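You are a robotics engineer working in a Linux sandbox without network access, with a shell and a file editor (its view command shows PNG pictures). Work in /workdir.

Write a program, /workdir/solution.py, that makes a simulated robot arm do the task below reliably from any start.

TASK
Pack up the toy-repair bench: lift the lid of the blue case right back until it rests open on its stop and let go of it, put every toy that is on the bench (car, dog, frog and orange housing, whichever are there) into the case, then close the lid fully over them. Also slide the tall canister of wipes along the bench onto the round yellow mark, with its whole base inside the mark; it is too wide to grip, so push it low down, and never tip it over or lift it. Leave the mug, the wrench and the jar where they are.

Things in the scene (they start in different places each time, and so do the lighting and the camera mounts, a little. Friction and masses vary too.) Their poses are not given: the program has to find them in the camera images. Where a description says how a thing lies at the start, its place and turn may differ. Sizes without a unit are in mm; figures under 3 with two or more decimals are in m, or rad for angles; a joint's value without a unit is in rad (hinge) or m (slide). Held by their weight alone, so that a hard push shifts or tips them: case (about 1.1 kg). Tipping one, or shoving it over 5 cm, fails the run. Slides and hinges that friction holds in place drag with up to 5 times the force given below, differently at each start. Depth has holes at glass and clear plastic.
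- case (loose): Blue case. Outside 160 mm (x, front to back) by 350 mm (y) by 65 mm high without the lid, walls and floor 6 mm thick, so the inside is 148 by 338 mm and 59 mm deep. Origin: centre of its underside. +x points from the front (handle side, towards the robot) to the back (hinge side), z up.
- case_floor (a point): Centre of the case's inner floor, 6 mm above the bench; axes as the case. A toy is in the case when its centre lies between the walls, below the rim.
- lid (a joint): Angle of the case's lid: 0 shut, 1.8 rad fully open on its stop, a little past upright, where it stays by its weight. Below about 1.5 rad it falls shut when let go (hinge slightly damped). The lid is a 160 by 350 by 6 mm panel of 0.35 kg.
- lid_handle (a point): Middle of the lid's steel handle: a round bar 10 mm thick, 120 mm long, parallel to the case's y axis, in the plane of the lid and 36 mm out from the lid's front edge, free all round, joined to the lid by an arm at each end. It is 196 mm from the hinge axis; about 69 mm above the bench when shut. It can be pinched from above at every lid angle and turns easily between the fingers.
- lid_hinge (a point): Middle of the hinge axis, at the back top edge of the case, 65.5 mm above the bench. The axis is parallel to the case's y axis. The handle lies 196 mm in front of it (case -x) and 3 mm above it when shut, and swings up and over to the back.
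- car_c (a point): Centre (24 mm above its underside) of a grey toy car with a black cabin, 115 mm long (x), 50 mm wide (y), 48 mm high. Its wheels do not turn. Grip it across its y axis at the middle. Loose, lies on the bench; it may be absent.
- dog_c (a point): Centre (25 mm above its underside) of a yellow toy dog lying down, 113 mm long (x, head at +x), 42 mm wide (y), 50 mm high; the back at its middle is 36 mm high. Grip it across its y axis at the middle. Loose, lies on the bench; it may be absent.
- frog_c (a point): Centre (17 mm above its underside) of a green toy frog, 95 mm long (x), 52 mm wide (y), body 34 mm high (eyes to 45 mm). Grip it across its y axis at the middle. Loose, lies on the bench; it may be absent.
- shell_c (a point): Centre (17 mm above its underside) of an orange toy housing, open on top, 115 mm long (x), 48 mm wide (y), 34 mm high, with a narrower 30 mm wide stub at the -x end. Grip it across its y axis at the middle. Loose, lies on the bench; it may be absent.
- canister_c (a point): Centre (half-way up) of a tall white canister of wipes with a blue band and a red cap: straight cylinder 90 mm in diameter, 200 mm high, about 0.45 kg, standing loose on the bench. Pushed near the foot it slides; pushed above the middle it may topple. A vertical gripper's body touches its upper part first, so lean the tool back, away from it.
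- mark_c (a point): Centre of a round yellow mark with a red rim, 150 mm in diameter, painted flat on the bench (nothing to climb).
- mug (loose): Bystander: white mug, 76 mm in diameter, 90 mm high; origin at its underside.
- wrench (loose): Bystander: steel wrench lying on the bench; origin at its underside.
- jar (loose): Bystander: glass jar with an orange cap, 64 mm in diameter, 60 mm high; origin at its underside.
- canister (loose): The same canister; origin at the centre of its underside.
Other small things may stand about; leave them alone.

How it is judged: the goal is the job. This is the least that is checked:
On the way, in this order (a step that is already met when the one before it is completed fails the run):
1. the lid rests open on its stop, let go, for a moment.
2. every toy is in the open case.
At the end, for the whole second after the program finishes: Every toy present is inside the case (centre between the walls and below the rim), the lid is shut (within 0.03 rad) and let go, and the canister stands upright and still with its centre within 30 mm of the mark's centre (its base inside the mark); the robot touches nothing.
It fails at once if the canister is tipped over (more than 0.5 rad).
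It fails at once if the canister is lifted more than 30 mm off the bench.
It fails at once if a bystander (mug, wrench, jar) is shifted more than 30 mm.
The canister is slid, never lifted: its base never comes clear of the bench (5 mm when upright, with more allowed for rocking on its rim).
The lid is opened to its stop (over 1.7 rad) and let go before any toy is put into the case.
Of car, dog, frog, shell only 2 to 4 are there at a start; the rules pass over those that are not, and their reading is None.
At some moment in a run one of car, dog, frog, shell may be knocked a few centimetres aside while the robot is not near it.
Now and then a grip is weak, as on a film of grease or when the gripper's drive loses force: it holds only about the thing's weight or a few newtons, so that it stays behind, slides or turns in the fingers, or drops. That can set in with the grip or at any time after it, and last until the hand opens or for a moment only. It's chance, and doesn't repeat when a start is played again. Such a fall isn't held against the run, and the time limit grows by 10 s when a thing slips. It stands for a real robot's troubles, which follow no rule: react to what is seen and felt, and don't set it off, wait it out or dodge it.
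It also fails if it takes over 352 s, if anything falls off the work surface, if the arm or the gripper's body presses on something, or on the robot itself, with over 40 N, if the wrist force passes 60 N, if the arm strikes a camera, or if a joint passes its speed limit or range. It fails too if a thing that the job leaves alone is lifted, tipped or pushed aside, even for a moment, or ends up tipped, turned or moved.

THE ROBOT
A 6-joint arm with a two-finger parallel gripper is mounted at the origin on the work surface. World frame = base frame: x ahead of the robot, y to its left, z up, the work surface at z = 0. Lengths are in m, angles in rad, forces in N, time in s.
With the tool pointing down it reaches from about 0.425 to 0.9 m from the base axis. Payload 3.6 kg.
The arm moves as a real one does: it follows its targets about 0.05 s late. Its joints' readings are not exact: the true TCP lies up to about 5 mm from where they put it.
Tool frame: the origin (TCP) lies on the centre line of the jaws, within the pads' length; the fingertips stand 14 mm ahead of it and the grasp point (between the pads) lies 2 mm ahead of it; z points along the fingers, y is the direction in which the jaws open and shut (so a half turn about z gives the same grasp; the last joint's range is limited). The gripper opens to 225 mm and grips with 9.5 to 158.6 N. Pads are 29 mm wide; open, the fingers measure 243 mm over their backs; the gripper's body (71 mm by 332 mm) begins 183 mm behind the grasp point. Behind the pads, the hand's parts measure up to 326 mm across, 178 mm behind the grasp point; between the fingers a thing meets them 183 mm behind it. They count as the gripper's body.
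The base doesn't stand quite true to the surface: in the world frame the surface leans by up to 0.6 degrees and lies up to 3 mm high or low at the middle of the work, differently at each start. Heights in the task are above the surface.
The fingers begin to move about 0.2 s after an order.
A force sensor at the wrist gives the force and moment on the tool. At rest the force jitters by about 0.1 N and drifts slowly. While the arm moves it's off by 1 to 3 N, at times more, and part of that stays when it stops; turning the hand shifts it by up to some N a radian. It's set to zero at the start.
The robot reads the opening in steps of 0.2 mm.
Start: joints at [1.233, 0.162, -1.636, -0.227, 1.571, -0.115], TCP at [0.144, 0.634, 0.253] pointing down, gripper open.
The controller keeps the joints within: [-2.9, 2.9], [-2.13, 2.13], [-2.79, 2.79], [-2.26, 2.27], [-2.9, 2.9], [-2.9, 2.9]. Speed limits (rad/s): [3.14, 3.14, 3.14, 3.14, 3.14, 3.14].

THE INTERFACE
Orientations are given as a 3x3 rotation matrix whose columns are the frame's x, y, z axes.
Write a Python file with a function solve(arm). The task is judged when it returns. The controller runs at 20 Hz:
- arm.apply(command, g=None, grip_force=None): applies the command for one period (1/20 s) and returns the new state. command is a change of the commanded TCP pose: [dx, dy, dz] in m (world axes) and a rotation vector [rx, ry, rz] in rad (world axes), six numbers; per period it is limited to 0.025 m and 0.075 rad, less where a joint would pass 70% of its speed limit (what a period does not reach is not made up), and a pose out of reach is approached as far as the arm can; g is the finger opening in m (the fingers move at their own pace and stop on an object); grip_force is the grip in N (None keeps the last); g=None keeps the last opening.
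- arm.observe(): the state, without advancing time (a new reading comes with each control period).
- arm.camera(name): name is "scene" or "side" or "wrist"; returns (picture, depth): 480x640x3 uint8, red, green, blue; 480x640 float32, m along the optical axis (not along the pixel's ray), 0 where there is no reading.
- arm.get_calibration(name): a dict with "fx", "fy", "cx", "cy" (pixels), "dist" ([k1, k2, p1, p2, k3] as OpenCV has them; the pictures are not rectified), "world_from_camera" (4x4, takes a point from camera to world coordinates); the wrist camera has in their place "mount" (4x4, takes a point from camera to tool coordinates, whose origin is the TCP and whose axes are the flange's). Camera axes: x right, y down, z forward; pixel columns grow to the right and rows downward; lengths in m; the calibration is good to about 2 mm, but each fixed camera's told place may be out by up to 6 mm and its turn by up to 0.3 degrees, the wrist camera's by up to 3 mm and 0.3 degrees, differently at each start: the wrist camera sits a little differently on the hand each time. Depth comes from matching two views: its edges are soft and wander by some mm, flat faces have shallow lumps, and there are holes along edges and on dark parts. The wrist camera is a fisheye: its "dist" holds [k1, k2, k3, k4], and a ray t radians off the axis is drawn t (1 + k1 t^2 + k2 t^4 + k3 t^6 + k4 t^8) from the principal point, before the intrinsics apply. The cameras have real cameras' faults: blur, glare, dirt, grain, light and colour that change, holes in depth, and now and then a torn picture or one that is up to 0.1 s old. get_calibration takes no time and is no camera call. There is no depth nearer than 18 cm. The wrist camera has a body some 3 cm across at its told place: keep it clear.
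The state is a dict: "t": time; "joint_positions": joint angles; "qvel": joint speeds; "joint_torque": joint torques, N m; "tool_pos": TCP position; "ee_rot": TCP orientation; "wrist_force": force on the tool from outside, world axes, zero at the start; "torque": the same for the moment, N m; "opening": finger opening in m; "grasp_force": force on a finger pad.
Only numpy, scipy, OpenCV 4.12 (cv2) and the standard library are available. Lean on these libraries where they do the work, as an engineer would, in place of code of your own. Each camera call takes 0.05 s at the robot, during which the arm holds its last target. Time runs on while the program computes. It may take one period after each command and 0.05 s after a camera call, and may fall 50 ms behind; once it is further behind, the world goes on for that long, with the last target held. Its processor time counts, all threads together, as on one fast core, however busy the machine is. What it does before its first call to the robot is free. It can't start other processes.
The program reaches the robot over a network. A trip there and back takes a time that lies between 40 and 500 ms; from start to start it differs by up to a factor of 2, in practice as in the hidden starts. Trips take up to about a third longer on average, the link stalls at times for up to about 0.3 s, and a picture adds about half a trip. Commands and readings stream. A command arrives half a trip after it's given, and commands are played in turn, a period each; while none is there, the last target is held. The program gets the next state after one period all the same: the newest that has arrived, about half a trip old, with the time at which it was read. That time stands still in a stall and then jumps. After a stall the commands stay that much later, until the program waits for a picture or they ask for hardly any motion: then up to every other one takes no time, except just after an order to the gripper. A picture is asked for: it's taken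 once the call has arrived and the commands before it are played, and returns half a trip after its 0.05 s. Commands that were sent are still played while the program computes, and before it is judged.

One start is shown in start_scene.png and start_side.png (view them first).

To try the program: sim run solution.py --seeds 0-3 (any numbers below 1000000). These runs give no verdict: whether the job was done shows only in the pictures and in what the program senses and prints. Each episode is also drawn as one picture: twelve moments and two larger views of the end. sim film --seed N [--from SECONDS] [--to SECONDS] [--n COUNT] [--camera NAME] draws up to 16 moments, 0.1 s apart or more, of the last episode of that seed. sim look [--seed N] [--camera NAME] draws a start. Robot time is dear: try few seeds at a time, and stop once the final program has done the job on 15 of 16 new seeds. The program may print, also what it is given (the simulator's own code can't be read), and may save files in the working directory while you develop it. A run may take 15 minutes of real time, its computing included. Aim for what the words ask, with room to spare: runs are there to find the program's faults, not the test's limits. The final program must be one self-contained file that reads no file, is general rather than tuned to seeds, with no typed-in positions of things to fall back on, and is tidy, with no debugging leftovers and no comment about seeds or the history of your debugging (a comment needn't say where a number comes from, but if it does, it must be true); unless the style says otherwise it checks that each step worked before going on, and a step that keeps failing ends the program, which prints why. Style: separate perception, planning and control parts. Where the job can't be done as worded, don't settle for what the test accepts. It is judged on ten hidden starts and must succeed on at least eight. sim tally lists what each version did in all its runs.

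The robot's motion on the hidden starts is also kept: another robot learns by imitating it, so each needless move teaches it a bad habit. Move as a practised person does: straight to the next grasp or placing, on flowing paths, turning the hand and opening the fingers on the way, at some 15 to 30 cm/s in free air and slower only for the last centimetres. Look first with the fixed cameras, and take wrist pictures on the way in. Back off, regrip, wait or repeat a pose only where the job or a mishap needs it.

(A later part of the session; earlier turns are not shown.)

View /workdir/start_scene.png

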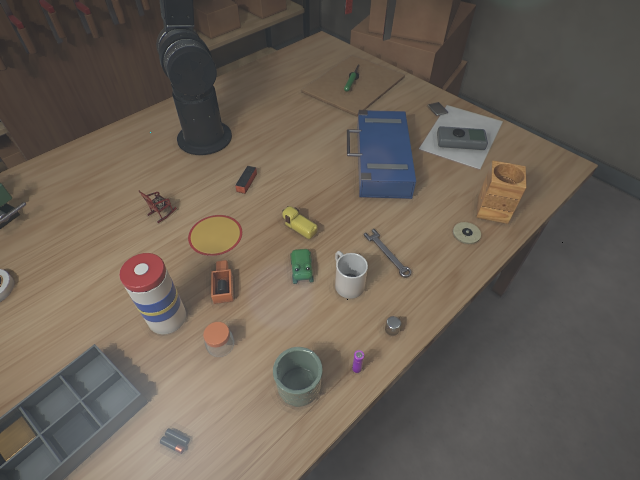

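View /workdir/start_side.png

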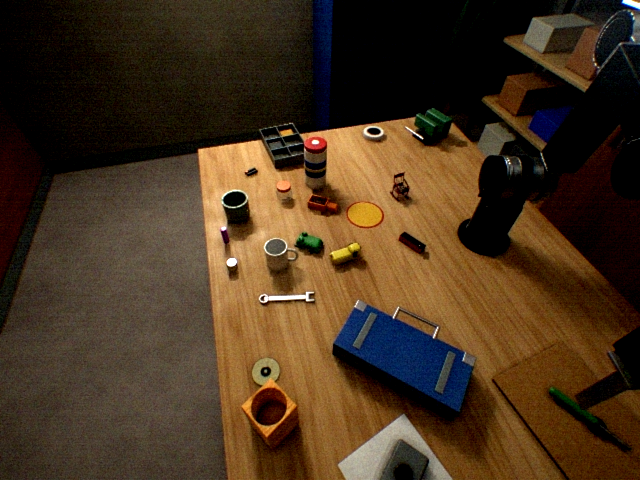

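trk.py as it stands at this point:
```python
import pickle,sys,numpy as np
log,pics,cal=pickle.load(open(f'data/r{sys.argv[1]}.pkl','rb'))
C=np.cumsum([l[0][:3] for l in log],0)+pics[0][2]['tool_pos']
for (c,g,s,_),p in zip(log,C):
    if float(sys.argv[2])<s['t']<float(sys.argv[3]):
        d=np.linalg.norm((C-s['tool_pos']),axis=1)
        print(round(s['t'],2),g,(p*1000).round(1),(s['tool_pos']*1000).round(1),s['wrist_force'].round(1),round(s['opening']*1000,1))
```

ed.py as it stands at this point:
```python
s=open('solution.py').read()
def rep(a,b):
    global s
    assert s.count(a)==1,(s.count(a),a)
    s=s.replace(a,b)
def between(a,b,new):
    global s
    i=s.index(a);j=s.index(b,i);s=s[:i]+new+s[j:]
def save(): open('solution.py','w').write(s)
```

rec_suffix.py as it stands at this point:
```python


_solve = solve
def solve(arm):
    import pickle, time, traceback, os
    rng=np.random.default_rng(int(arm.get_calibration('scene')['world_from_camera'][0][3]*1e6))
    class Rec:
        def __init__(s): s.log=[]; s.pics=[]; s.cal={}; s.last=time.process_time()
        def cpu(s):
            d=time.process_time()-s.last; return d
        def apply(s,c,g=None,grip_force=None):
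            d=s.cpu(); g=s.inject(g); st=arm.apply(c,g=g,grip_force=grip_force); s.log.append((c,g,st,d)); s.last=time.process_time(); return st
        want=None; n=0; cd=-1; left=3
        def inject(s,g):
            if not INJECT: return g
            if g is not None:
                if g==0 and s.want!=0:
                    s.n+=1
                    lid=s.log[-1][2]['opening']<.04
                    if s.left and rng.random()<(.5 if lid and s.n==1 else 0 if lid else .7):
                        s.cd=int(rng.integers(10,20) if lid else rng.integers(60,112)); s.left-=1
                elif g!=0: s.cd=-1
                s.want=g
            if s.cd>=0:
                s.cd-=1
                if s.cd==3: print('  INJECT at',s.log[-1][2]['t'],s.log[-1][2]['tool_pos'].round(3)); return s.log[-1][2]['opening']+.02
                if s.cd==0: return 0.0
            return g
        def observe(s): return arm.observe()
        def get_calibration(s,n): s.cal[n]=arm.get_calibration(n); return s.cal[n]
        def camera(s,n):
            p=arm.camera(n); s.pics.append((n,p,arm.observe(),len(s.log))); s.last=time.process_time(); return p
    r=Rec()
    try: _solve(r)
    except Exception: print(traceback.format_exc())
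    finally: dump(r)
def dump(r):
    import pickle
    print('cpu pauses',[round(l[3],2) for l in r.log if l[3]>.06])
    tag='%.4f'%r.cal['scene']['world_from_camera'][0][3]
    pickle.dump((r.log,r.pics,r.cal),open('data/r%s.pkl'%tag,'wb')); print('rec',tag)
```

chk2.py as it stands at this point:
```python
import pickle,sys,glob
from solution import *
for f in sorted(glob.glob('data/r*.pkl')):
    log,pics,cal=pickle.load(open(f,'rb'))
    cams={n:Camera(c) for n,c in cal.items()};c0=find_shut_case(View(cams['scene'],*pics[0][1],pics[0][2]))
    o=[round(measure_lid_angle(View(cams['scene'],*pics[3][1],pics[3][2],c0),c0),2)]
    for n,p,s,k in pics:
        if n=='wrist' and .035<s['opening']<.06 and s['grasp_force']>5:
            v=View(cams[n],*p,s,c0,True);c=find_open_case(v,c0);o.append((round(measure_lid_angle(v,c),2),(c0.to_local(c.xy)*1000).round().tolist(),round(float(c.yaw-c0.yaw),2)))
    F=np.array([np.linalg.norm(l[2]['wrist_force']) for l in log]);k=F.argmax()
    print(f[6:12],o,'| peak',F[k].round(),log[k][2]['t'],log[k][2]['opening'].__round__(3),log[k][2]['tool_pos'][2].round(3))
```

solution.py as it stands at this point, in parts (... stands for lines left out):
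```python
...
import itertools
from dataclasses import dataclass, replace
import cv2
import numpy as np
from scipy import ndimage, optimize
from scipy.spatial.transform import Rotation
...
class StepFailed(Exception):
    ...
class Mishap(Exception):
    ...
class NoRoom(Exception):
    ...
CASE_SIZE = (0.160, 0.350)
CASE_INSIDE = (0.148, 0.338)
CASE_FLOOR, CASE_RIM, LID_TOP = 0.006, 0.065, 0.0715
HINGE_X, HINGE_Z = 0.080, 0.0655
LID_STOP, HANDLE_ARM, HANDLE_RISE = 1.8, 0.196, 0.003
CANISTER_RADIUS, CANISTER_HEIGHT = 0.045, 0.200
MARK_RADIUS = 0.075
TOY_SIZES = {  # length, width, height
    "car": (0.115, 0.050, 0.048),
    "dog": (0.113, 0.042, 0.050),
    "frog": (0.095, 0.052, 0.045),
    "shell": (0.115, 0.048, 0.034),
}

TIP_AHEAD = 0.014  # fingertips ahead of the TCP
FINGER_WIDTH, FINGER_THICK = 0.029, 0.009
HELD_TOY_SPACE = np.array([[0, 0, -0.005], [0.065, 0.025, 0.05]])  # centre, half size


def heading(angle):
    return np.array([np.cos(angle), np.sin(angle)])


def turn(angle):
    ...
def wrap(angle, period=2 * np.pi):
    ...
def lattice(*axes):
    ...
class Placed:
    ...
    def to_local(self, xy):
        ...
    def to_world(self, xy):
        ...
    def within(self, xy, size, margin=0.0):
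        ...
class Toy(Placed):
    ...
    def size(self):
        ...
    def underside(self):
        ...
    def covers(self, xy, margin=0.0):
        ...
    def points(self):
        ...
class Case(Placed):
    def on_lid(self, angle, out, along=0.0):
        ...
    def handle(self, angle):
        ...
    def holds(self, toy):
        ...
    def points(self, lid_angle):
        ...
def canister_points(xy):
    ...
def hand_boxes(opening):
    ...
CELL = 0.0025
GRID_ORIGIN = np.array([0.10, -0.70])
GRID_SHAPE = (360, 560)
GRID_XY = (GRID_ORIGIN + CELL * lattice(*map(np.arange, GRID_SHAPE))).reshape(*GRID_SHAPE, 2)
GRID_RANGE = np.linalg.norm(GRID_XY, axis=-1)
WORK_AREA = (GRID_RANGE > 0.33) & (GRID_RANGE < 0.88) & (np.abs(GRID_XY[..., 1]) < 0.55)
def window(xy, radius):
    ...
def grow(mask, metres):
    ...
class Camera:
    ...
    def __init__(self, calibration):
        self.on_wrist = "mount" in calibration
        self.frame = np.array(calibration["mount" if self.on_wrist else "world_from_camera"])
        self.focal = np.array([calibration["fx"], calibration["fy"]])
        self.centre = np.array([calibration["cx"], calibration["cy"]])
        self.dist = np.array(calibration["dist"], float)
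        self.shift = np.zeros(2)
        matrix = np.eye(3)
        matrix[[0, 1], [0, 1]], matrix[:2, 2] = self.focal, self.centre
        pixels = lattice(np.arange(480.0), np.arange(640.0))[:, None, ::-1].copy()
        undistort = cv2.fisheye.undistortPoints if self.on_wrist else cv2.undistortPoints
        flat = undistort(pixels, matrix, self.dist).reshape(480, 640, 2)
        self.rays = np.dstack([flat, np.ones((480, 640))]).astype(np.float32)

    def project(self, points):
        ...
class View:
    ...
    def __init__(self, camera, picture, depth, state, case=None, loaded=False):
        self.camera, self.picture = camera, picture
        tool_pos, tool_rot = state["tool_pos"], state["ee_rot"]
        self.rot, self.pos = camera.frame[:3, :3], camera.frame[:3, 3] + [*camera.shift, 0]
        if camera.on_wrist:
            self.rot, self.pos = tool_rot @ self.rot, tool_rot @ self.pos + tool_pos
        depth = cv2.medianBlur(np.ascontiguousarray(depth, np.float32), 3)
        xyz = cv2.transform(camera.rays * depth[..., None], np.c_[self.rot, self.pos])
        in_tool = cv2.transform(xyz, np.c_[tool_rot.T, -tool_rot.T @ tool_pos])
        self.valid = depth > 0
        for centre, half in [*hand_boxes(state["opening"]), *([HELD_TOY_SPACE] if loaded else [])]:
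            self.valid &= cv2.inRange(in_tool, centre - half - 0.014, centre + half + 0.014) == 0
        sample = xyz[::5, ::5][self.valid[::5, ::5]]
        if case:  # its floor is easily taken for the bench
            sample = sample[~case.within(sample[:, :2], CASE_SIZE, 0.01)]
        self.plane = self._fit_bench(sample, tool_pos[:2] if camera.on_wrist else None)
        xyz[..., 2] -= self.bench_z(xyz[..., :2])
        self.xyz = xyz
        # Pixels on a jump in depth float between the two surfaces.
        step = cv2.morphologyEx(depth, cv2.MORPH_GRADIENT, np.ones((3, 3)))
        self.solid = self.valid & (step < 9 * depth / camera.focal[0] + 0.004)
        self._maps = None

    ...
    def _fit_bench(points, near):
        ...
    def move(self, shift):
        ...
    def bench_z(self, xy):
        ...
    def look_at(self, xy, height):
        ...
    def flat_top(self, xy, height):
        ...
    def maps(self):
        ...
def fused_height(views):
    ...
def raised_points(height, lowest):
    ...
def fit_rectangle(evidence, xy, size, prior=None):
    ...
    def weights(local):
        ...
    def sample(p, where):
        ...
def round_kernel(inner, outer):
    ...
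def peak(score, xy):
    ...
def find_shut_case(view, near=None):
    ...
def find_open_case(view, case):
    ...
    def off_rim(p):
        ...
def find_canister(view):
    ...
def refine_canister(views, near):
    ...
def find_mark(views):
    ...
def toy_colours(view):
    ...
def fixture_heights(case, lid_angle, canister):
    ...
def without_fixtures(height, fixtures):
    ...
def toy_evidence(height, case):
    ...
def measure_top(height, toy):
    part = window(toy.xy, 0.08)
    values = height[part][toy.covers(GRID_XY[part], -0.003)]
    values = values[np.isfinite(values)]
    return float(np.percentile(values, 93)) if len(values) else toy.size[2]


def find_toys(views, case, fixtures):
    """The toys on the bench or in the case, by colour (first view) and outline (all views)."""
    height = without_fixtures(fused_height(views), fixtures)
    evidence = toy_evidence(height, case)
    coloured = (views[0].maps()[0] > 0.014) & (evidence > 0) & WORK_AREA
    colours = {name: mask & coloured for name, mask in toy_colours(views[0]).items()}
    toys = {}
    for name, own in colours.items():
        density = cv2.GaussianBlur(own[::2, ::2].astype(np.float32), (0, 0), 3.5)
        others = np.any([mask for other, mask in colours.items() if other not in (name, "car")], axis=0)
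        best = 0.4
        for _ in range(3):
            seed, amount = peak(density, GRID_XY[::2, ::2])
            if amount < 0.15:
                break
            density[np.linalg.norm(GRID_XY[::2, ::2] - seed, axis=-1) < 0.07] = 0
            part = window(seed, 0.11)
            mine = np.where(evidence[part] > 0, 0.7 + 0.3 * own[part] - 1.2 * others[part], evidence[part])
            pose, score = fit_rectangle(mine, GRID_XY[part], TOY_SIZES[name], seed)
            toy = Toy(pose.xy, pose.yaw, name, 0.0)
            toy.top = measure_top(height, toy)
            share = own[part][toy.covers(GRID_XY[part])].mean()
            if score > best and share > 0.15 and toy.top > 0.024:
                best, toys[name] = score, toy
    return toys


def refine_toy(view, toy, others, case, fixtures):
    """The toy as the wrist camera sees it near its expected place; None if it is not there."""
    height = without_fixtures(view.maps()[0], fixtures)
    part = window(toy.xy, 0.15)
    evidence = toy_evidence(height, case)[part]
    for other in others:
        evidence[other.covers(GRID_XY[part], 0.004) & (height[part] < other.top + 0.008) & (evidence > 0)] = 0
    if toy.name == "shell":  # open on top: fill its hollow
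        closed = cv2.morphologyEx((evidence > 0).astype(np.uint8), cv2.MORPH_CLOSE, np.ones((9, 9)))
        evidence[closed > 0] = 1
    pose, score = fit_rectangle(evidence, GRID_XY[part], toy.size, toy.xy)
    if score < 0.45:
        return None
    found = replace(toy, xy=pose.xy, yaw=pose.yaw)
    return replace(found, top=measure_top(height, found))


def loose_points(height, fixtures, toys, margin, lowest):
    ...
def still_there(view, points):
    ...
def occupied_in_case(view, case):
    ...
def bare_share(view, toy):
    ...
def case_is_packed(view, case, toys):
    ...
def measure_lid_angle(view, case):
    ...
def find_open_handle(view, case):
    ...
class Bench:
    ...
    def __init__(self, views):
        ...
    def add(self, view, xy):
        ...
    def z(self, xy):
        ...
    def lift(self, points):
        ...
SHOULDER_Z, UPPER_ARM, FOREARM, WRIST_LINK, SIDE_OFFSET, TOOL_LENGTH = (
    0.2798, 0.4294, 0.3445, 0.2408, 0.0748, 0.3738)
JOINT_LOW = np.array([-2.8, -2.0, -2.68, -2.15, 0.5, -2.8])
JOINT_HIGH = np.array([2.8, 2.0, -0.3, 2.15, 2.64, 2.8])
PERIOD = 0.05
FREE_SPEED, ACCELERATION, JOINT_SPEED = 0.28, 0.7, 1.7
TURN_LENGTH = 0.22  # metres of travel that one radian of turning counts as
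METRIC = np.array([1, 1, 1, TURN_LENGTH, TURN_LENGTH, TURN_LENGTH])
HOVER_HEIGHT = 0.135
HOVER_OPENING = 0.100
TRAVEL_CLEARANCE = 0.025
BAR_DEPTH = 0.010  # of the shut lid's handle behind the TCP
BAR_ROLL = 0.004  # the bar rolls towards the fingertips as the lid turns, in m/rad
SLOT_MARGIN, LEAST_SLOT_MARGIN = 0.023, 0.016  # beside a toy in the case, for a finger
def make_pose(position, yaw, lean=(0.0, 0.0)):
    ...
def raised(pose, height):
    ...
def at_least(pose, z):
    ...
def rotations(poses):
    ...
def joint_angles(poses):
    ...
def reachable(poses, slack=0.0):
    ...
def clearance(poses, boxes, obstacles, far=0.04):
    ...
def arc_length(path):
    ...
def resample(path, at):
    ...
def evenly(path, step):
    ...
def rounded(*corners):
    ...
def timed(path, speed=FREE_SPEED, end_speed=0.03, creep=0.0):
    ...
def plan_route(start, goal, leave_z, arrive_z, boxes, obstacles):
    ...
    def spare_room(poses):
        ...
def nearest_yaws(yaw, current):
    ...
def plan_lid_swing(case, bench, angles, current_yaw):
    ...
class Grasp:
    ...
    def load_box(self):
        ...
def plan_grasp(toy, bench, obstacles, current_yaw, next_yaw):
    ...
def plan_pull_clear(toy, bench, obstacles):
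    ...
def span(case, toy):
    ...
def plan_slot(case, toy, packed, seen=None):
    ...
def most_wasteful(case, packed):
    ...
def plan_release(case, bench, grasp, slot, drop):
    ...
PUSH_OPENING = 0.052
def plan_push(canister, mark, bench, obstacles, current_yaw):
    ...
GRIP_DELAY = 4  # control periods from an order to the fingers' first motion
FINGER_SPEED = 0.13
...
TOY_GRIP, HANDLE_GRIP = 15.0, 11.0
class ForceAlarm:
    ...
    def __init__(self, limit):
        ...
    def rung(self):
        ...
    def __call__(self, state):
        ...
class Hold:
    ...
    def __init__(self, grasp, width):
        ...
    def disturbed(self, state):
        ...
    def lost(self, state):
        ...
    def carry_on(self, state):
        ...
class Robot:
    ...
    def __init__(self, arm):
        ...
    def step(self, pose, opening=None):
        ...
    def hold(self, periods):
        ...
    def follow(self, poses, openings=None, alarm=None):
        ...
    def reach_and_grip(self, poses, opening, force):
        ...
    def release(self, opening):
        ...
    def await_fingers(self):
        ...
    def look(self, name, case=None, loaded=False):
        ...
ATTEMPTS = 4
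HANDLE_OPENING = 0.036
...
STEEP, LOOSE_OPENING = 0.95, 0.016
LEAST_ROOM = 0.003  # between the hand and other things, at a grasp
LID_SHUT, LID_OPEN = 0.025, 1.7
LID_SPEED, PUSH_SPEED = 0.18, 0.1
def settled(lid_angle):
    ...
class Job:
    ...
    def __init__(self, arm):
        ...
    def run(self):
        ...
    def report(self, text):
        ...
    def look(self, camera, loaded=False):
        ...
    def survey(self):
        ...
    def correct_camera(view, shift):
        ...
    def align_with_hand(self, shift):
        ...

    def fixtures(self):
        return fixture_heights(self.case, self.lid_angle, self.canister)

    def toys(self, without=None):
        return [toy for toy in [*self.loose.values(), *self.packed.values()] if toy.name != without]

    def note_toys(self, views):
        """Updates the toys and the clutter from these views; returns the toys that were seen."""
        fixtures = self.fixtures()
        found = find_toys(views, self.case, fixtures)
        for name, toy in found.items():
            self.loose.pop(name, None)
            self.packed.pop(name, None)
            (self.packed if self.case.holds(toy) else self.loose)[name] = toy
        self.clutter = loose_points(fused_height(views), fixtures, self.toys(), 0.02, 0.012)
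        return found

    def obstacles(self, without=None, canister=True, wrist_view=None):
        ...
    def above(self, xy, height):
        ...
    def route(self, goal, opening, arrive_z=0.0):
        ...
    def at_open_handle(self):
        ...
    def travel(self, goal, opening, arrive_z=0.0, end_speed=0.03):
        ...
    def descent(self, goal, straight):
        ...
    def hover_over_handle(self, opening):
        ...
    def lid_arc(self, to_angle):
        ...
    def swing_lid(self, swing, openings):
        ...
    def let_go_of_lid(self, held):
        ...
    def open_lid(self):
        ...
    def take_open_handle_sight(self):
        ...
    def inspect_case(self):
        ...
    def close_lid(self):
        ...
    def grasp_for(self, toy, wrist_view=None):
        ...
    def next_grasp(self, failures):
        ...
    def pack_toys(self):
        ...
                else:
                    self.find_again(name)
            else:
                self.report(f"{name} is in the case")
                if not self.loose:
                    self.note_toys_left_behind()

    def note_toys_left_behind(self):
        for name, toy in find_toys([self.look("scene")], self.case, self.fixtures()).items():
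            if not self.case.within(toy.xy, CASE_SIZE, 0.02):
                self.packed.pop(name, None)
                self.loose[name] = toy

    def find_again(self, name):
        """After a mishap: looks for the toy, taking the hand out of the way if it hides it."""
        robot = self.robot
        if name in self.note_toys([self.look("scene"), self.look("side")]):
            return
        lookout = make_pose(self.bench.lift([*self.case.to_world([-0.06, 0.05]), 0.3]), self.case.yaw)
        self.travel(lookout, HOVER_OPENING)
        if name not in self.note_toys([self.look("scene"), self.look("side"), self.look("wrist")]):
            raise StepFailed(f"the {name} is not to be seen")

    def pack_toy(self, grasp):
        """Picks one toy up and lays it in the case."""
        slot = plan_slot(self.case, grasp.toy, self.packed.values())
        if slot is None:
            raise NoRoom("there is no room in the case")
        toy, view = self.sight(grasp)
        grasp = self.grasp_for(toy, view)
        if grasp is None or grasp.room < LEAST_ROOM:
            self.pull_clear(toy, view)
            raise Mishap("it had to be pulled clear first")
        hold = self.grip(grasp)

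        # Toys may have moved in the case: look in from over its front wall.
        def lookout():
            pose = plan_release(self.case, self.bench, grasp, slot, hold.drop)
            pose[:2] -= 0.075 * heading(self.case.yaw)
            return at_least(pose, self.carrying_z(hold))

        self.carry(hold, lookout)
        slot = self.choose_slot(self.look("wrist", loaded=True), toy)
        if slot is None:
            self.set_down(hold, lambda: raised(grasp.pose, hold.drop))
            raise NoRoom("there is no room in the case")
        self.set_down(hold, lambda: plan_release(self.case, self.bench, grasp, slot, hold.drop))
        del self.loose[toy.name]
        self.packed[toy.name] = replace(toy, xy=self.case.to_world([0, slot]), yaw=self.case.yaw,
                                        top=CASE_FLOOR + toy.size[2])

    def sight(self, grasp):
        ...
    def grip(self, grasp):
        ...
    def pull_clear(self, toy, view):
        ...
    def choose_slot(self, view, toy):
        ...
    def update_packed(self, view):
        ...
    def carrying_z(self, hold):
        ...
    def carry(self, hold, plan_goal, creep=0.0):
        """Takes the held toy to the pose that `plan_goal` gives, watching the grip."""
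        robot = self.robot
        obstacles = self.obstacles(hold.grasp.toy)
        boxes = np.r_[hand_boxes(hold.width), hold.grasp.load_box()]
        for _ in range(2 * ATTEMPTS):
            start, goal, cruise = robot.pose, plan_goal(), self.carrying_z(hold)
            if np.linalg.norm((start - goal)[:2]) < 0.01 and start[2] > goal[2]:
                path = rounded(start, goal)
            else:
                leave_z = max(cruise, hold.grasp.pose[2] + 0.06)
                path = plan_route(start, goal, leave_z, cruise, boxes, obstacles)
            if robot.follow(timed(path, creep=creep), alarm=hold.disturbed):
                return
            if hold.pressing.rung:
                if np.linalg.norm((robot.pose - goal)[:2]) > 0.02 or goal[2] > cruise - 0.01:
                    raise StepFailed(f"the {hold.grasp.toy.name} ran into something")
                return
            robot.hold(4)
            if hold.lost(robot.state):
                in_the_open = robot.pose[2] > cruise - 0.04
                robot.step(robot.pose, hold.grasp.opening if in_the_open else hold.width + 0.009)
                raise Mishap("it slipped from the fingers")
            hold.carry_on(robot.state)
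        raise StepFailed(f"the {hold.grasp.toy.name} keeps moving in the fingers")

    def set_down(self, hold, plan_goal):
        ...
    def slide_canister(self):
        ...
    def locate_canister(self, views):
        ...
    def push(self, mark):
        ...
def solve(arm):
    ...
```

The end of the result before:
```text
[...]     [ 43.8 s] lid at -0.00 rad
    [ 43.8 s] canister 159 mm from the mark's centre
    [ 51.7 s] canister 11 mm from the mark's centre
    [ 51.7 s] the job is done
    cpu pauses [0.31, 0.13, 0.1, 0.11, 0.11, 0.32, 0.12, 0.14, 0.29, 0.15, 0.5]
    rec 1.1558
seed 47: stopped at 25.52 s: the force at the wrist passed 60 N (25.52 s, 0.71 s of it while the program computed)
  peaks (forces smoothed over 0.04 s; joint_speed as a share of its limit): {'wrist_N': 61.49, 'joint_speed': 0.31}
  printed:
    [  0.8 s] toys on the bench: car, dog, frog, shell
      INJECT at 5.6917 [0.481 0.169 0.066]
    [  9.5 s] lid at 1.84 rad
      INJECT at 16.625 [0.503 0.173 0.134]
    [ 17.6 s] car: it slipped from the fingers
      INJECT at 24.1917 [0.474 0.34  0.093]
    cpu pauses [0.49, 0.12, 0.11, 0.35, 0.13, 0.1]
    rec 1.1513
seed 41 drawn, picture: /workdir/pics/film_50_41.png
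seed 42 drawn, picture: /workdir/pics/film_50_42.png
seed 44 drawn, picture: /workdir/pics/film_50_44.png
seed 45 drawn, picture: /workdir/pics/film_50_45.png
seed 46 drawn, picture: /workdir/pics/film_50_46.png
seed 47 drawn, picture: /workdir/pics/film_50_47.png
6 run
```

```bash
cd /workdir; wc -l solution.py; rm -f data/r1.1613.pkl; sim film --seed 44 --from 17.8 --to 21 --n 8 --camera side; sim film --seed 47 --from 20 --to 25.5 --n 12 --camera wrist;sim film --seed 42 --from 46 --to 150 --n 16 --camera wrist; python3 trk.py 1.1513 24 26;  python3 trk.py 1.1815 18 21 | awk 'NR%2'
```

View /workdir/pics/film_50_42.png

View /workdir/pics/film_50_47.png

View /workdir/pics/film_50_44.png

```text
1571 solution.py
picture: /workdir/pics/part_5_44.png
picture: /workdir/pics/part_6_47.png
picture: /workdir/pics/part_7_42.png
24.05 None [472.8 338.5  71.1] [471.2 337.1 110.4] [ 1.9  1.8 -0.7] 49.9
24.1 None [472.8 338.5  67.7] [473.5 338.8 104.5] [ 1.8  1.2 -0.7] 49.9
24.15 None [472.8 338.5  64.8] [474.2 339.5  98.2] [ 0.2  0.9 -1.6] 49.9
24.19 None [472.8 338.5  62.1] [474.5 339.8  93.2] [ 0.1  1.2 -2.5] 49.9
24.21 0.06993200000000001 [472.8 338.5  59.7] [474.5 339.8  91.4] [ 0.4  1.2 -2.4] 49.9
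24.26 None [472.8 338.5  57.5] [474.6 339.9  86.3] [ 0.1  0.6 -2.9] 49.9
24.37 None [472.8 338.5  55.6] [474.6 339.9  76.8] [ 0.3  0.1 -1.7] 49.9
24.41 0.0 [472.8 338.5  53.9] [474.5 339.8  73.5] [ 0.4 -0.1 -2. ] 49.9
24.45 None [472.8 338.5  52.3] [474.2 339.7  70.3] [ 0.5  0.5 -1.8] 49.9
24.5 None [472.8 338.5  50.8] [473.9 339.5  66.8] [-0.2  0.4 -1.3] 49.9
24.55 None [472.8 338.5  49.3] [473.6 339.4  63.8] [ 0.6  0.6 -1.2] 49.9
24.6 None [472.8 338.5  47.8] [473.4 339.3  61.1] [-0.1  0.6 -2. ] 49.9
24.64 None [472.8 338.5  46.3] [473.3 339.2  59. ] [-0.1  0.6 -1.7] 49.9
24.69 None [472.8 338.5  44.9] [473.2 339.1  56.9] [ 0.2  0.5 -1.2] 49.9
24.75 None [472.8 338.5  43.4] [473.2 339.1  54.8] [ 0.6  0.7 -0. ] 52.1
24.8 None [472.8 338.5  42.3] [473.2 339.2  53.2] [ 0.3  0.5 -0. ] 57.4
24.87 None [472.8 338.5  41.7] [473.2 339.2  51.2] [ 0.3  0.4 -0.2] 65.3
24.92 None [472.8 338.5  41.5] [473.1 339.1  49.6] [-0.2  0.6 -0. ] 64.6
24.94 None [472.8 338.5  41.5] [473.1 339.1  48.8] [-0.3  0.7 -0. ] 62.6
24.94 None [472.8 338.5  41.5] [473.1 339.1  48.8] [-0.3  0.7 -0. ] 62.6
24.99 None [472.8 338.5  41.5] [473.4 339.2  47.7] [ 0.2 -4.1 14.6] 57.2
25.04 None [472.8 338.5  41.5] [474.9 339.9  47.5] [ 1.5 -4.  21.1] 50.8
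25.17 None [472.8 338.5  40.8] [477.3 341.2  47.2] [-7.6 -4.  43.9] 46.6
25.22 None [472.8 338.5  40.1] [477.7 341.4  47.2] [-7.7 -4.  44.7] 46.6
25.27 None [472.8 338.5  38.8] [477.8 341.5  47.2] [-7.5 -4.1 43.9] 46.6
25.32 None [472.8 338.5  37.8] [477.8 341.5  47.2] [-7.6 -4.2 44. ] 46.6
25.36 None [472.8 338.5  37.3] [477.8 341.4  47.2] [-7.5 -4.2 44. ] 46.6
18.01 None [352.3 248.7 137.3] [337.8 221.6 137.7] [ 0.5 -0.8 -0.5] 48.0
18.12 0.06796100000000001 [362.1 267.  135.2] [336.5 223.  136.8] [ 0.9 -2.   2.5] 48.0
18.21 None [368.8 279.6 124.6] [336.9 228.5 134. ] [-1.9 -2.2 -2.7] 48.0
18.31 None [372.1 285.8 109.2] [344.9 242.2 134.7] [-0.8 -2.5  0.4] 48.0
18.43 None [373.1 287.8  95.8] [356.5 263.1 133.3] [0.  2.1 1.8] 48.0
18.51 None [373.4 288.3  84.8] [363.1 274.8 126.4] [1.2 1.9 1.2] 48.0
18.58 None [373.4 288.3  77.2] [369.6 283.1 118.7] [2.1 2.3 2.2] 50.2
18.73 None [373.4 288.3  75. ] [373.5 288.4  99.9] [-0.3  0.3 -0.6] 63.7
18.81 None [373.4 288.3  75. ] [373.6 288.9  91.3] [-0.7  0.3  1.1] 57.2
18.93 None [373.4 288.3  75. ] [373.9 289.1  81.5] [ 0.6 -0.5 -1.4] 42.3
20.11 0.1 [373.4 288.3  76.3] [373.3 288.8  75.5] [ 0.1 -0.2  0.2] 56.9
20.18 None [373.4 288.3  82.6] [373.3 288.8  75.5] [ 0.  -0.2  0.3] 56.9
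20.3 None [373.4 288.3  95.9] [373.3 288.8  75.5] [ 0.  -0.2  0.2] 56.9
20.4 None [373.9 286.9 115.9] [373.  288.6  75.4] [2.1 0.4 0.8] 56.9
20.43 None [376.7 279.6 140.8] [372.1 288.1  75.4] [ 1.6  0.4 -0.7] 56.9
20.58 None [380.6 269.3 165.9] [369.4 286.7  88.2] [ 0.  -0.2  6.1] 63.3
20.69 None [384.9 257.8 190.3] [369.4 286.6 103. ] [-0.9  0.8 -3.3] 77.1
20.79 None [389.6 245.5 214.3] [371.2 282.2 125.7] [ 1.4  1.1 -1.2] 90.4
20.88 None [394.4 232.9 238.2] [375.1 274.2 149.3] [0.6 0.5 1.4] 98.5
20.98 None [398.6 221.9 259. ] [379.3 264.4 172.1] [-0.4 -1.3  0. ] 99.9
```

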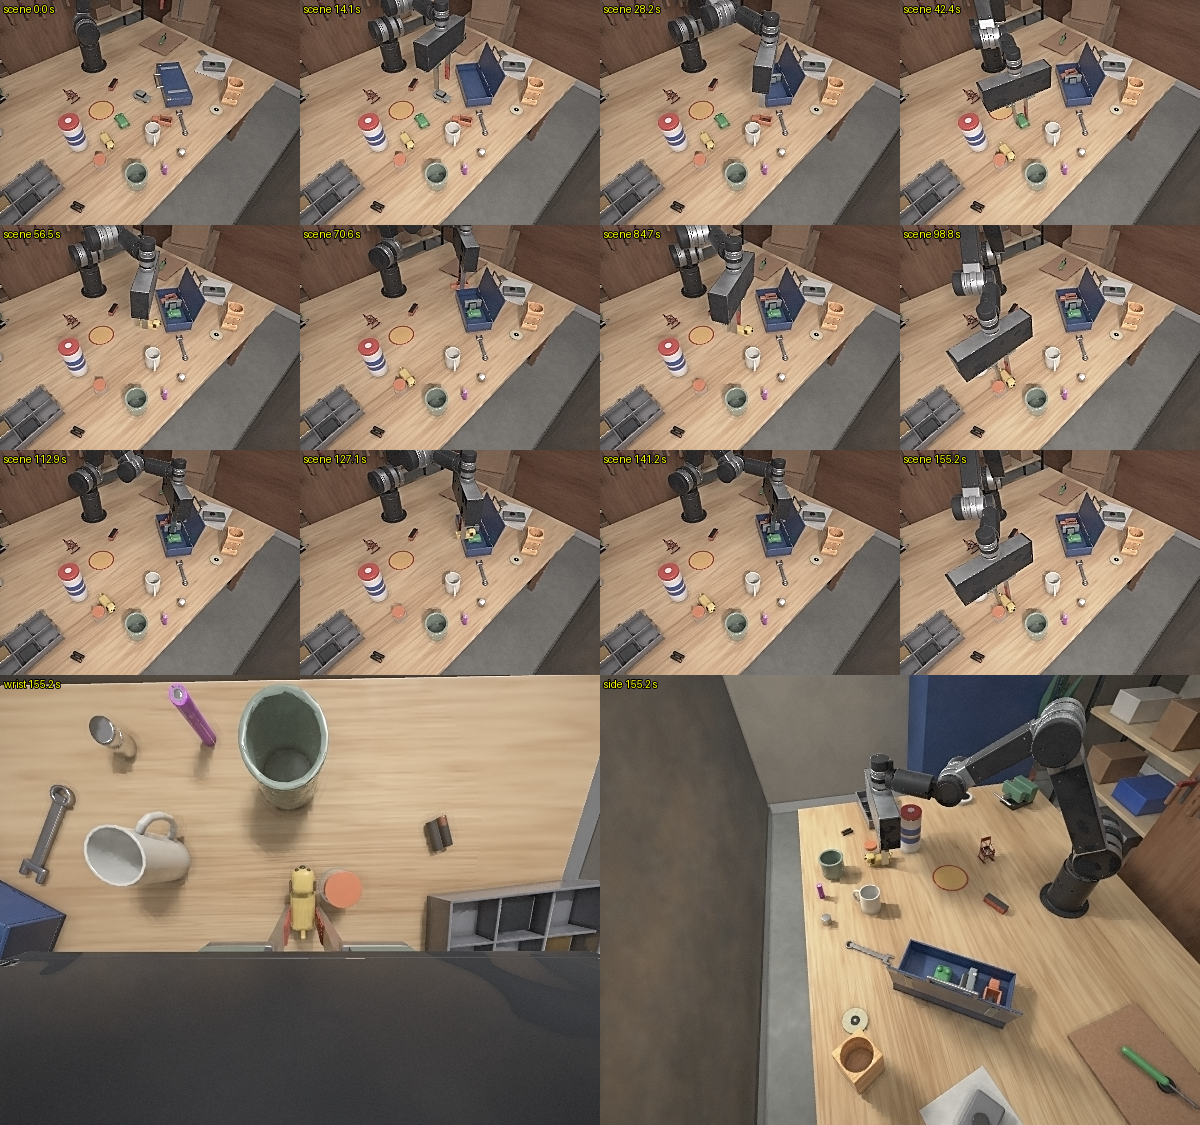

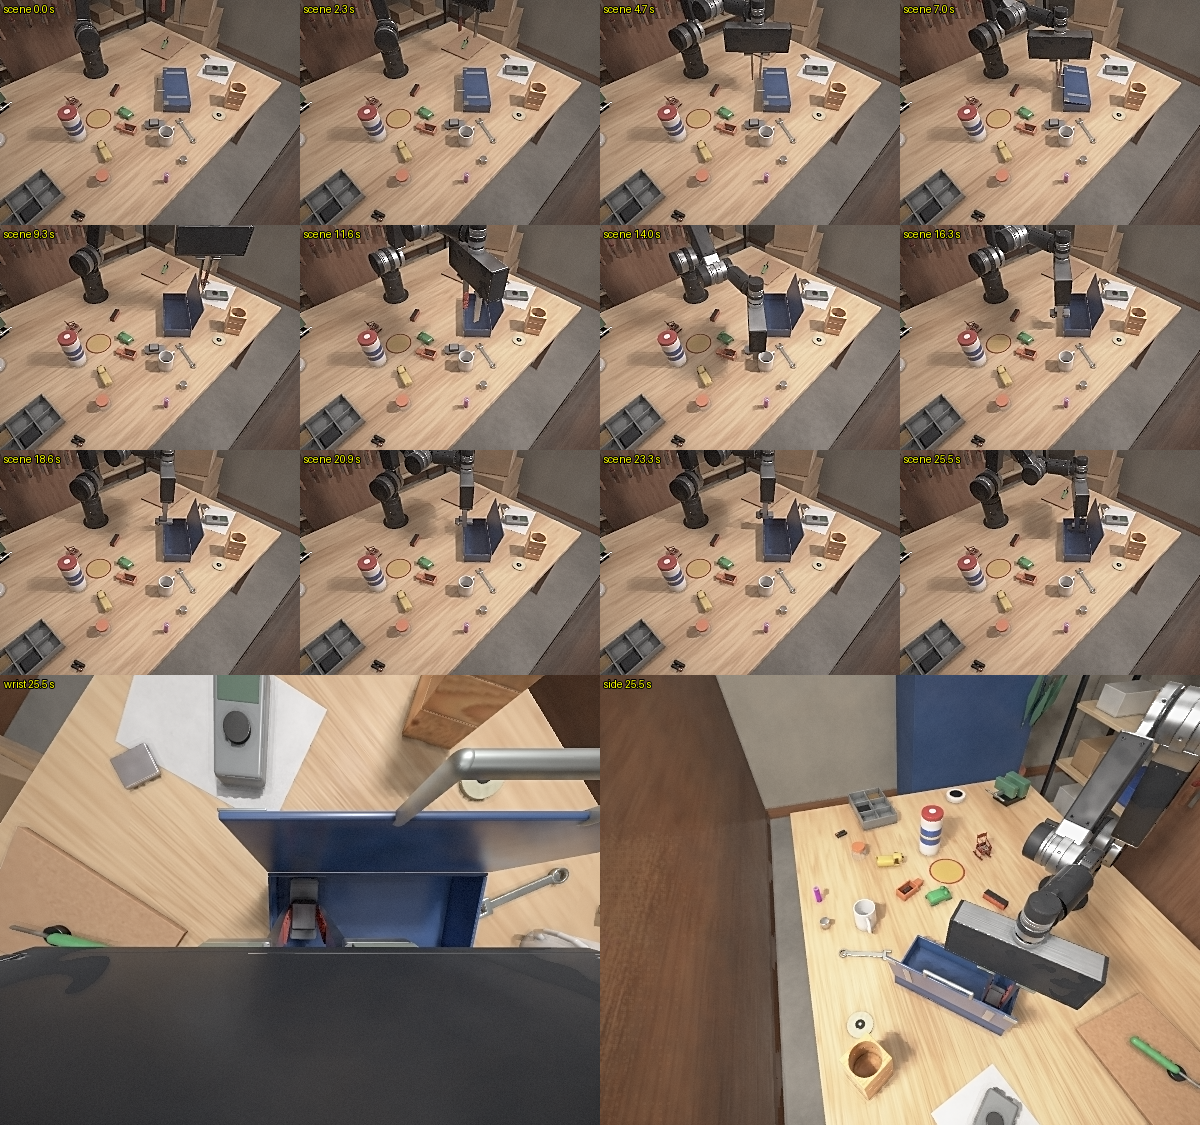

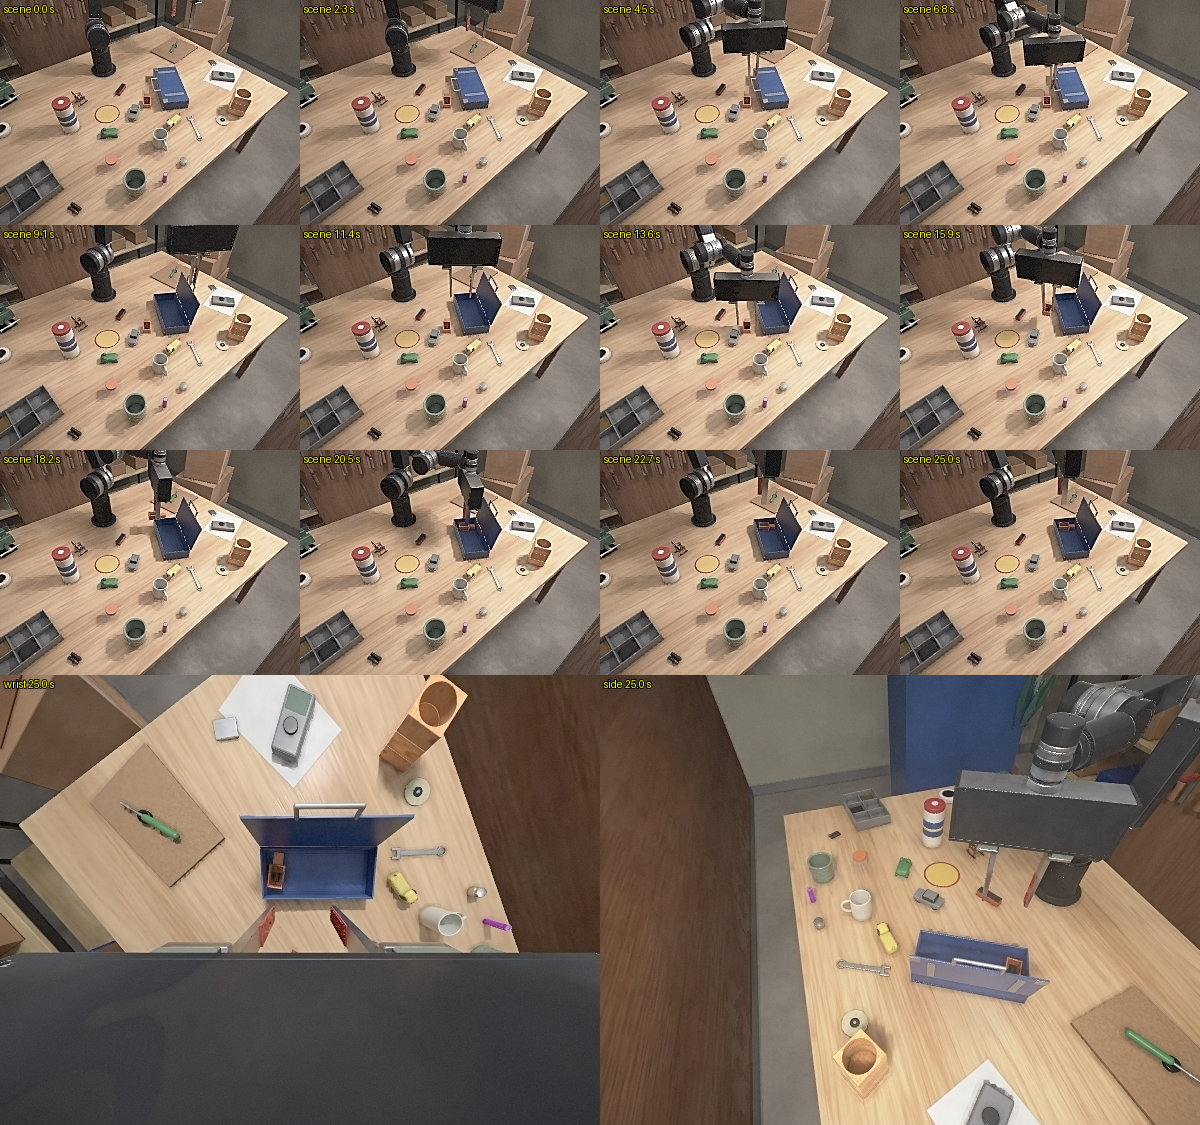

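```bash
cd /workdir; grep -nE "^(def|class) |^    def " solution.py | awk -F'[: (]+' '{print $3}' | sort | uniq -d; cat > edit10.py <<'E'
from ed import *
rep('[0.065, 0.025, 0.05]','[0.085, 0.025, 0.05]')
between('def find_toys(','def refine_toy','''def blob_seeds(mask, count):
    """Middles of the mask's densest patches."""
    xy = GRID_XY[::2, ::2]
    density = cv2.GaussianBlur(mask[::2, ::2].astype(np.float32), (0, 0), 3.5)
    for _ in range(count):
        seed, amount = peak(density, xy)
        if amount < 0.15:
            return
        density[np.linalg.norm(xy - seed, axis=-1) < 0.07] = 0
        yield seed, amount


def fit_toy(name, evidence, height, seed):
    """The toy's outline fitted near the seed, and how well it fits."""
    part = window(seed, 0.11)
    pose, score = fit_rectangle(evidence[part], GRID_XY[part], TOY_SIZES[name], seed)
    toy = Toy(pose.xy, pose.yaw, name, 0.0)
    toy.top = measure_top(height, toy)
    return toy, score if toy.top > 0.025 else 0.0


def share_under(mask, toy):
    part = window(toy.xy, 0.07)
    return mask[part][toy.covers(GRID_XY[part])].mean()


def find_toys(views, case, fixtures, known):
    """The toys on the bench or in the case, by colour (first view) and outline (all views).

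    `known` holds the toys seen before, by name.
    """
    height = without_fixtures(fused_height(views), fixtures)
    evidence = toy_evidence(height, case)
    coloured = (views[0].maps()[0] > 0.014) & (evidence > 0) & WORK_AREA
    colours = {name: mask & coloured for name, mask in toy_colours(views[0]).items()}
    toys = {}
    for name, own in colours.items():
        others = np.any([mask for other, mask in colours.items() if other not in (name, "car")], axis=0)
        tinted = np.where(evidence > 0, 0.7 + 0.3 * own - 1.2 * others, evidence)
        best = 0.4
        for seed, _ in blob_seeds(own, 3):
            toy, score = fit_toy(name, tinted, height, seed)
            if score > best and share_under(own, toy) > 0.15:
                best, toys[name] = score, toy

    # Glare or shade can hide a colour: a clear outline that is left over is a toy too.
    for toy in toys.values():
        part = window(toy.xy, 0.09)
        evidence[part][toy.covers(GRID_XY[part], 0.012)] = 0
    for seed, amount in blob_seeds((evidence > 0) & WORK_AREA, 4):
        names = [name for name in TOY_SIZES
                 if name not in toys and (name in known or not case.within(seed, CASE_SIZE))]
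        if amount < 0.6 or not names:
            continue
        outline, score = fit_toy("car", evidence, height, seed)
        if score > 0.55:
            name = min(names, key=lambda n: (np.linalg.norm(known[n].xy - seed) if n in known else 1)
                       - 0.2 * share_under(colours[n], outline))
            toys[name] = replace(outline, name=name)
    return toys


''')
between('    def note_toys(self','        self.clutter = loose','''    def file_toy(self, toy):
        self.loose.pop(toy.name, None)
        self.packed.pop(toy.name, None)
        (self.packed if self.case.holds(toy) else self.loose)[toy.name] = toy

    def note_toys(self, views):
        """Updates the toys and the clutter from these views; returns the toys that were seen."""
        fixtures = self.fixtures()
        found = find_toys(views, self.case, fixtures, self.loose | self.packed)
        for toy in found.values():
            self.file_toy(toy)
''')
between('    def note_toys_left_behind','    def pack_toy(self, grasp)','''    def note_toys_left_behind(self):
        for toy in find_toys([self.look("scene")], self.case, self.fixtures(), self.packed).values():
            if not self.case.within(toy.xy, CASE_SIZE, 0.02):
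                self.file_toy(toy)

    def find_again(self, name):
        """After a mishap: looks for the toy, from above the spot if the fixed cameras miss it."""
        spot = self.robot.pose[:2]
        guesses = [spot, self.loose[name].xy]
        self.loose[name] = replace(self.loose[name], xy=spot)
        if name in self.note_toys([self.look("scene"), self.look("side")]):
            return
        for guess in guesses:
            above = self.bench.lift([*(guess - 0.04 * heading(self.case.yaw)), 0.24])
            self.travel(make_pose(above, self.case.yaw), HOVER_OPENING)
            view = self.look("wrist")
            if name in self.note_toys([self.look("scene"), self.look("side"), view]):
                return
            expected = replace(self.loose[name], xy=guess)
            toy = refine_toy(view, expected, self.toys(name), self.case, self.fixtures())
            if toy:
                return self.file_toy(toy)
        raise StepFailed(f"the {name} is not to be seen")

''')
between('            if hold.pressing.rung:','            hold.carry_on(','''            robot.follow([robot.pose] * 4, alarm=hold.pressing)
            over_goal = np.linalg.norm((robot.pose - goal)[:2]) < 0.02
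            if hold.lost(robot.state):
                in_the_open = robot.pose[2] > cruise - 0.04
                robot.step(robot.pose, hold.grasp.opening if in_the_open else hold.width + 0.009)
                raise Mishap("it slipped from the fingers")
            if creep and over_goal and (hold.pressing.rung or robot.pose[2] < goal[2] + 0.03):
                return  # as far down as it safely goes
            if hold.pressing.rung:
                raise StepFailed(f"the {hold.grasp.toy.name} ran into something")
''')
save()
E
python3 edit10.py
python3 - <<'E'
s=open('/workdir/rec_suffix.py').read()
s=s.replace("pickle.dump((r.log,r.pics,r.cal)","pickle.dump((r.log,r.pics if len(r.pics)<26 else r.pics[:6]+r.pics[-20:],r.cal)")
open('/workdir/rec_suffix.py','w').write(s)
E
cat > tf.py <<'E'
import pickle,glob,time
import solution as S
from solution import *
real=S.toy_colours
for f in sorted(glob.glob('data/g*.pkl'))+sorted(glob.glob('data/r*.pkl')):
    d=pickle.load(open(f,'rb'))
    if 'g' in f[5]: cal={n:d[n+'_cal'] for n in('scene','side','wrist')};P={n:d[n][0] for n in('scene','side')};s=d['s']
    else: cal=d[2];P={'scene':d[1][0][1],'side':d[1][1][1]};s=d[1][0][2]
    class A:
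        def get_calibration(_,n): return cal[n]
        def observe(_): return s
        def camera(_,n): return P[n]
    j=Job(A());j.report=lambda t:0;S.toy_colours=real;j.survey();V=j.first_views;fx=j.fixtures()
    col=real(V[0]);H=without_fixtures(fused_height(V),fx);ev=toy_evidence(H,j.case)
    a={n:(round(share_under(col[n]&(V[0].maps()[0]>.014),t),2),round(fit_toy(n,ev,H,t.xy)[1],2)) for n,t in j.loose.items()}
    one=find_toys(V[:1],j.case,fx,{})
    S.toy_colours=lambda v:{n:np.zeros(GRID_SHAPE,bool) for n in TOY_SIZES}
    b=find_toys(V,j.case,fx,{})
    print(f[5:],len(a),'sceneonly',len(one),'shape',len(b),str(a).replace('np.float64','').replace('np.float32',''))
E
OMP_NUM_THREADS=1 python3 tf.py
```

```text
__init__
look
points
g0.pkl 3 sceneonly 3 shape 1 {'dog': ((0.82), (0.72)), 'frog': ((0.53), (0.7)), 'shell': ((0.66), (0.8))}
g1.pkl 2 sceneonly 2 shape 1 {'car': ((0.74), (0.75)), 'frog': ((0.69), (0.65))}
g10.pkl 4 sceneonly 4 shape 3 {'car': ((0.86), (0.89)), 'dog': ((0.68), (0.79)), 'frog': ((0.73), (0.69)), 'shell': ((0.56), (0.77))}
g11.pkl 2 sceneonly 2 shape 2 {'car': ((0.84), (0.87)), 'shell': ((0.66), (0.79))}
g2.pkl 2 sceneonly 2 shape 2 {'car': ((0.77), (0.84)), 'shell': ((0.63), (0.71))}
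g3.pkl 2 sceneonly 2 shape 2 {'dog': ((0.75), (0.73)), 'shell': ((0.63), (0.69))}
g4.pkl 4 sceneonly 4 shape 3 {'car': ((0.84), (0.86)), 'dog': ((0.79), (0.75)), 'frog': ((0.74), (0.71)), 'shell': ((0.58), (0.76))}
g5.pkl 2 sceneonly 2 shape 1 {'car': ((0.81), (0.83)), 'frog': ((0.75), (0.66))}
g6.pkl 2 sceneonly 2 shape 1 {'car': ((0.73), (0.82)), 'frog': ((0.8), (0.69))}
g7.pkl 4 sceneonly 3 shape 2 {'car': ((0.76), (0.81)), 'dog': ((0.53), (0.65)), 'frog': ((0.68), (0.71)), 'shell': ((0.03), (0.65))}
g8.pkl 4 sceneonly 4 shape 3 {'car': ((0.78), (0.83)), 'dog': ((0.71), (0.76)), 'frog': ((0.73), (0.64)), 'shell': ((0.64), (0.75))}
g9.pkl 4 sceneonly 4 shape 2 {'car': ((0.9), (0.87)), 'dog': ((0.69), (0.7)), 'frog': ((0.7), (0.66)), 'shell': ((0.59), (0.74))}
r1.1505.pkl 4 sceneonly 4 shape 2 {'car': ((0.91), (0.83)), 'dog': ((0.76), (0.68)), 'frog': ((0.7), (0.65)), 'shell': ((0.65), (0.76))}
r1.1509.pkl 2 sceneonly 2 shape 1 {'car': ((0.84), (0.89)), 'frog': ((0.78), (0.68))}
r1.1513.pkl 4 sceneonly 4 shape 2 {'car': ((0.86), (0.83)), 'dog': ((0.83), (0.7)), 'frog': ((0.69), (0.62)), 'shell': ((0.65), (0.78))}
r1.1556.pkl 2 sceneonly 2 shape 2 {'car': ((0.65), (0.81)), 'shell': ((0.67), (0.86))}
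r1.1558.pkl 2 sceneonly 2 shape 2 {'car': ((0.83), (0.86)), 'shell': ((0.71), (0.79))}
r1.1572.pkl 4 sceneonly 4 shape 2 {'car': ((0.8), (0.81)), 'dog': ((0.78), (0.69)), 'frog': ((0.82), (0.73)), 'shell': ((0.72), (0.82))}
r1.1616.pkl 2 sceneonly 2 shape 2 {'car': ((0.83), (0.84)), 'shell': ((0.56), (0.7))}
r1.1650.pkl 4 sceneonly 4 shape 3 {'car': ((0.64), (0.76)), 'dog': ((0.82), (0.74)), 'frog': ((0.78), (0.71)), 'shell': ((0.68), (0.8))}
r1.1667.pkl 2 sceneonly 2 shape 1 {'dog': ((0.82), (0.76)), 'shell': ((0.68), (0.79))}
r1.1672.pkl 3 sceneonly 3 shape 1 {'dog': ((0.61), (0.68)), 'frog': ((0.56), (0.7)), 'shell': ((0.55), (0.81))}
r1.1678.pkl 4 sceneonly 4 shape 2 {'car': ((0.84), (0.83)), 'dog': ((0.81), (0.75)), 'frog': ((0.64), (0.67)), 'shell': ((0.49), (0.77))}
r1.1693.pkl 4 sceneonly 4 shape 3 {'car': ((0.81), (0.8)), 'dog': ((0.85), (0.78)), 'frog': ((0.69), (0.7)), 'shell': ((0.44), (0.72))}
r1.1705.pkl 4 sceneonly 4 shape 2 {'car': ((0.87), (0.89)), 'dog': ((0.79), (0.71)), 'frog': ((0.69), (0.7)), 'shell': ((0.65), (0.81))}
r1.1713.pkl 3 sceneonly 3 shape 1 {'car': ((0.81), (0.79)), 'dog': ((0.76), (0.74)), 'frog': ((0.82), (0.67))}
r1.1728.pkl 4 sceneonly 4 shape 3 {'car': ((0.81), (0.81)), 'dog': ((0.78), (0.75)), 'frog': ((0.78), (0.66)), 'shell': ((0.69), (0.82))}
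r1.1745.pkl 4 sceneonly 4 shape 4 {'car': ((0.76), (0.82)), 'dog': ((0.82), (0.79)), 'frog': ((0.81), (0.81)), 'shell': ((0.59), (0.72))}
r1.1761.pkl 4 sceneonly 4 shape 3 {'car': ((0.82), (0.81)), 'dog': ((0.76), (0.73)), 'frog': ((0.79), (0.71)), 'shell': ((0.67), (0.82))}
r1.1772.pkl 2 sceneonly 2 shape 1 {'dog': ((0.73), (0.68)), 'shell': ((0.62), (0.77))}
r1.1815.pkl 4 sceneonly 4 shape 3 {'car': ((0.66), (0.82)), 'dog': ((0.69), (0.79)), 'frog': ((0.61), (0.69)), 'shell': ((0.56), (0.77))}
r1.1816.pkl 2 sceneonly 2 shape 1 {'car': ((0.84), (0.84)), 'dog': ((0.61), (0.7))}
r1.1829.pkl 2 sceneonly 2 shape 0 {'dog': ((0.72), (0.74)), 'frog': ((0.77), (0.72))}
r1.1879.pkl 3 sceneonly 3 shape 1 {'dog': ((0.78), (0.71)), 'frog': ((0.76), (0.66)), 'shell': ((0.56), (0.66))}
```

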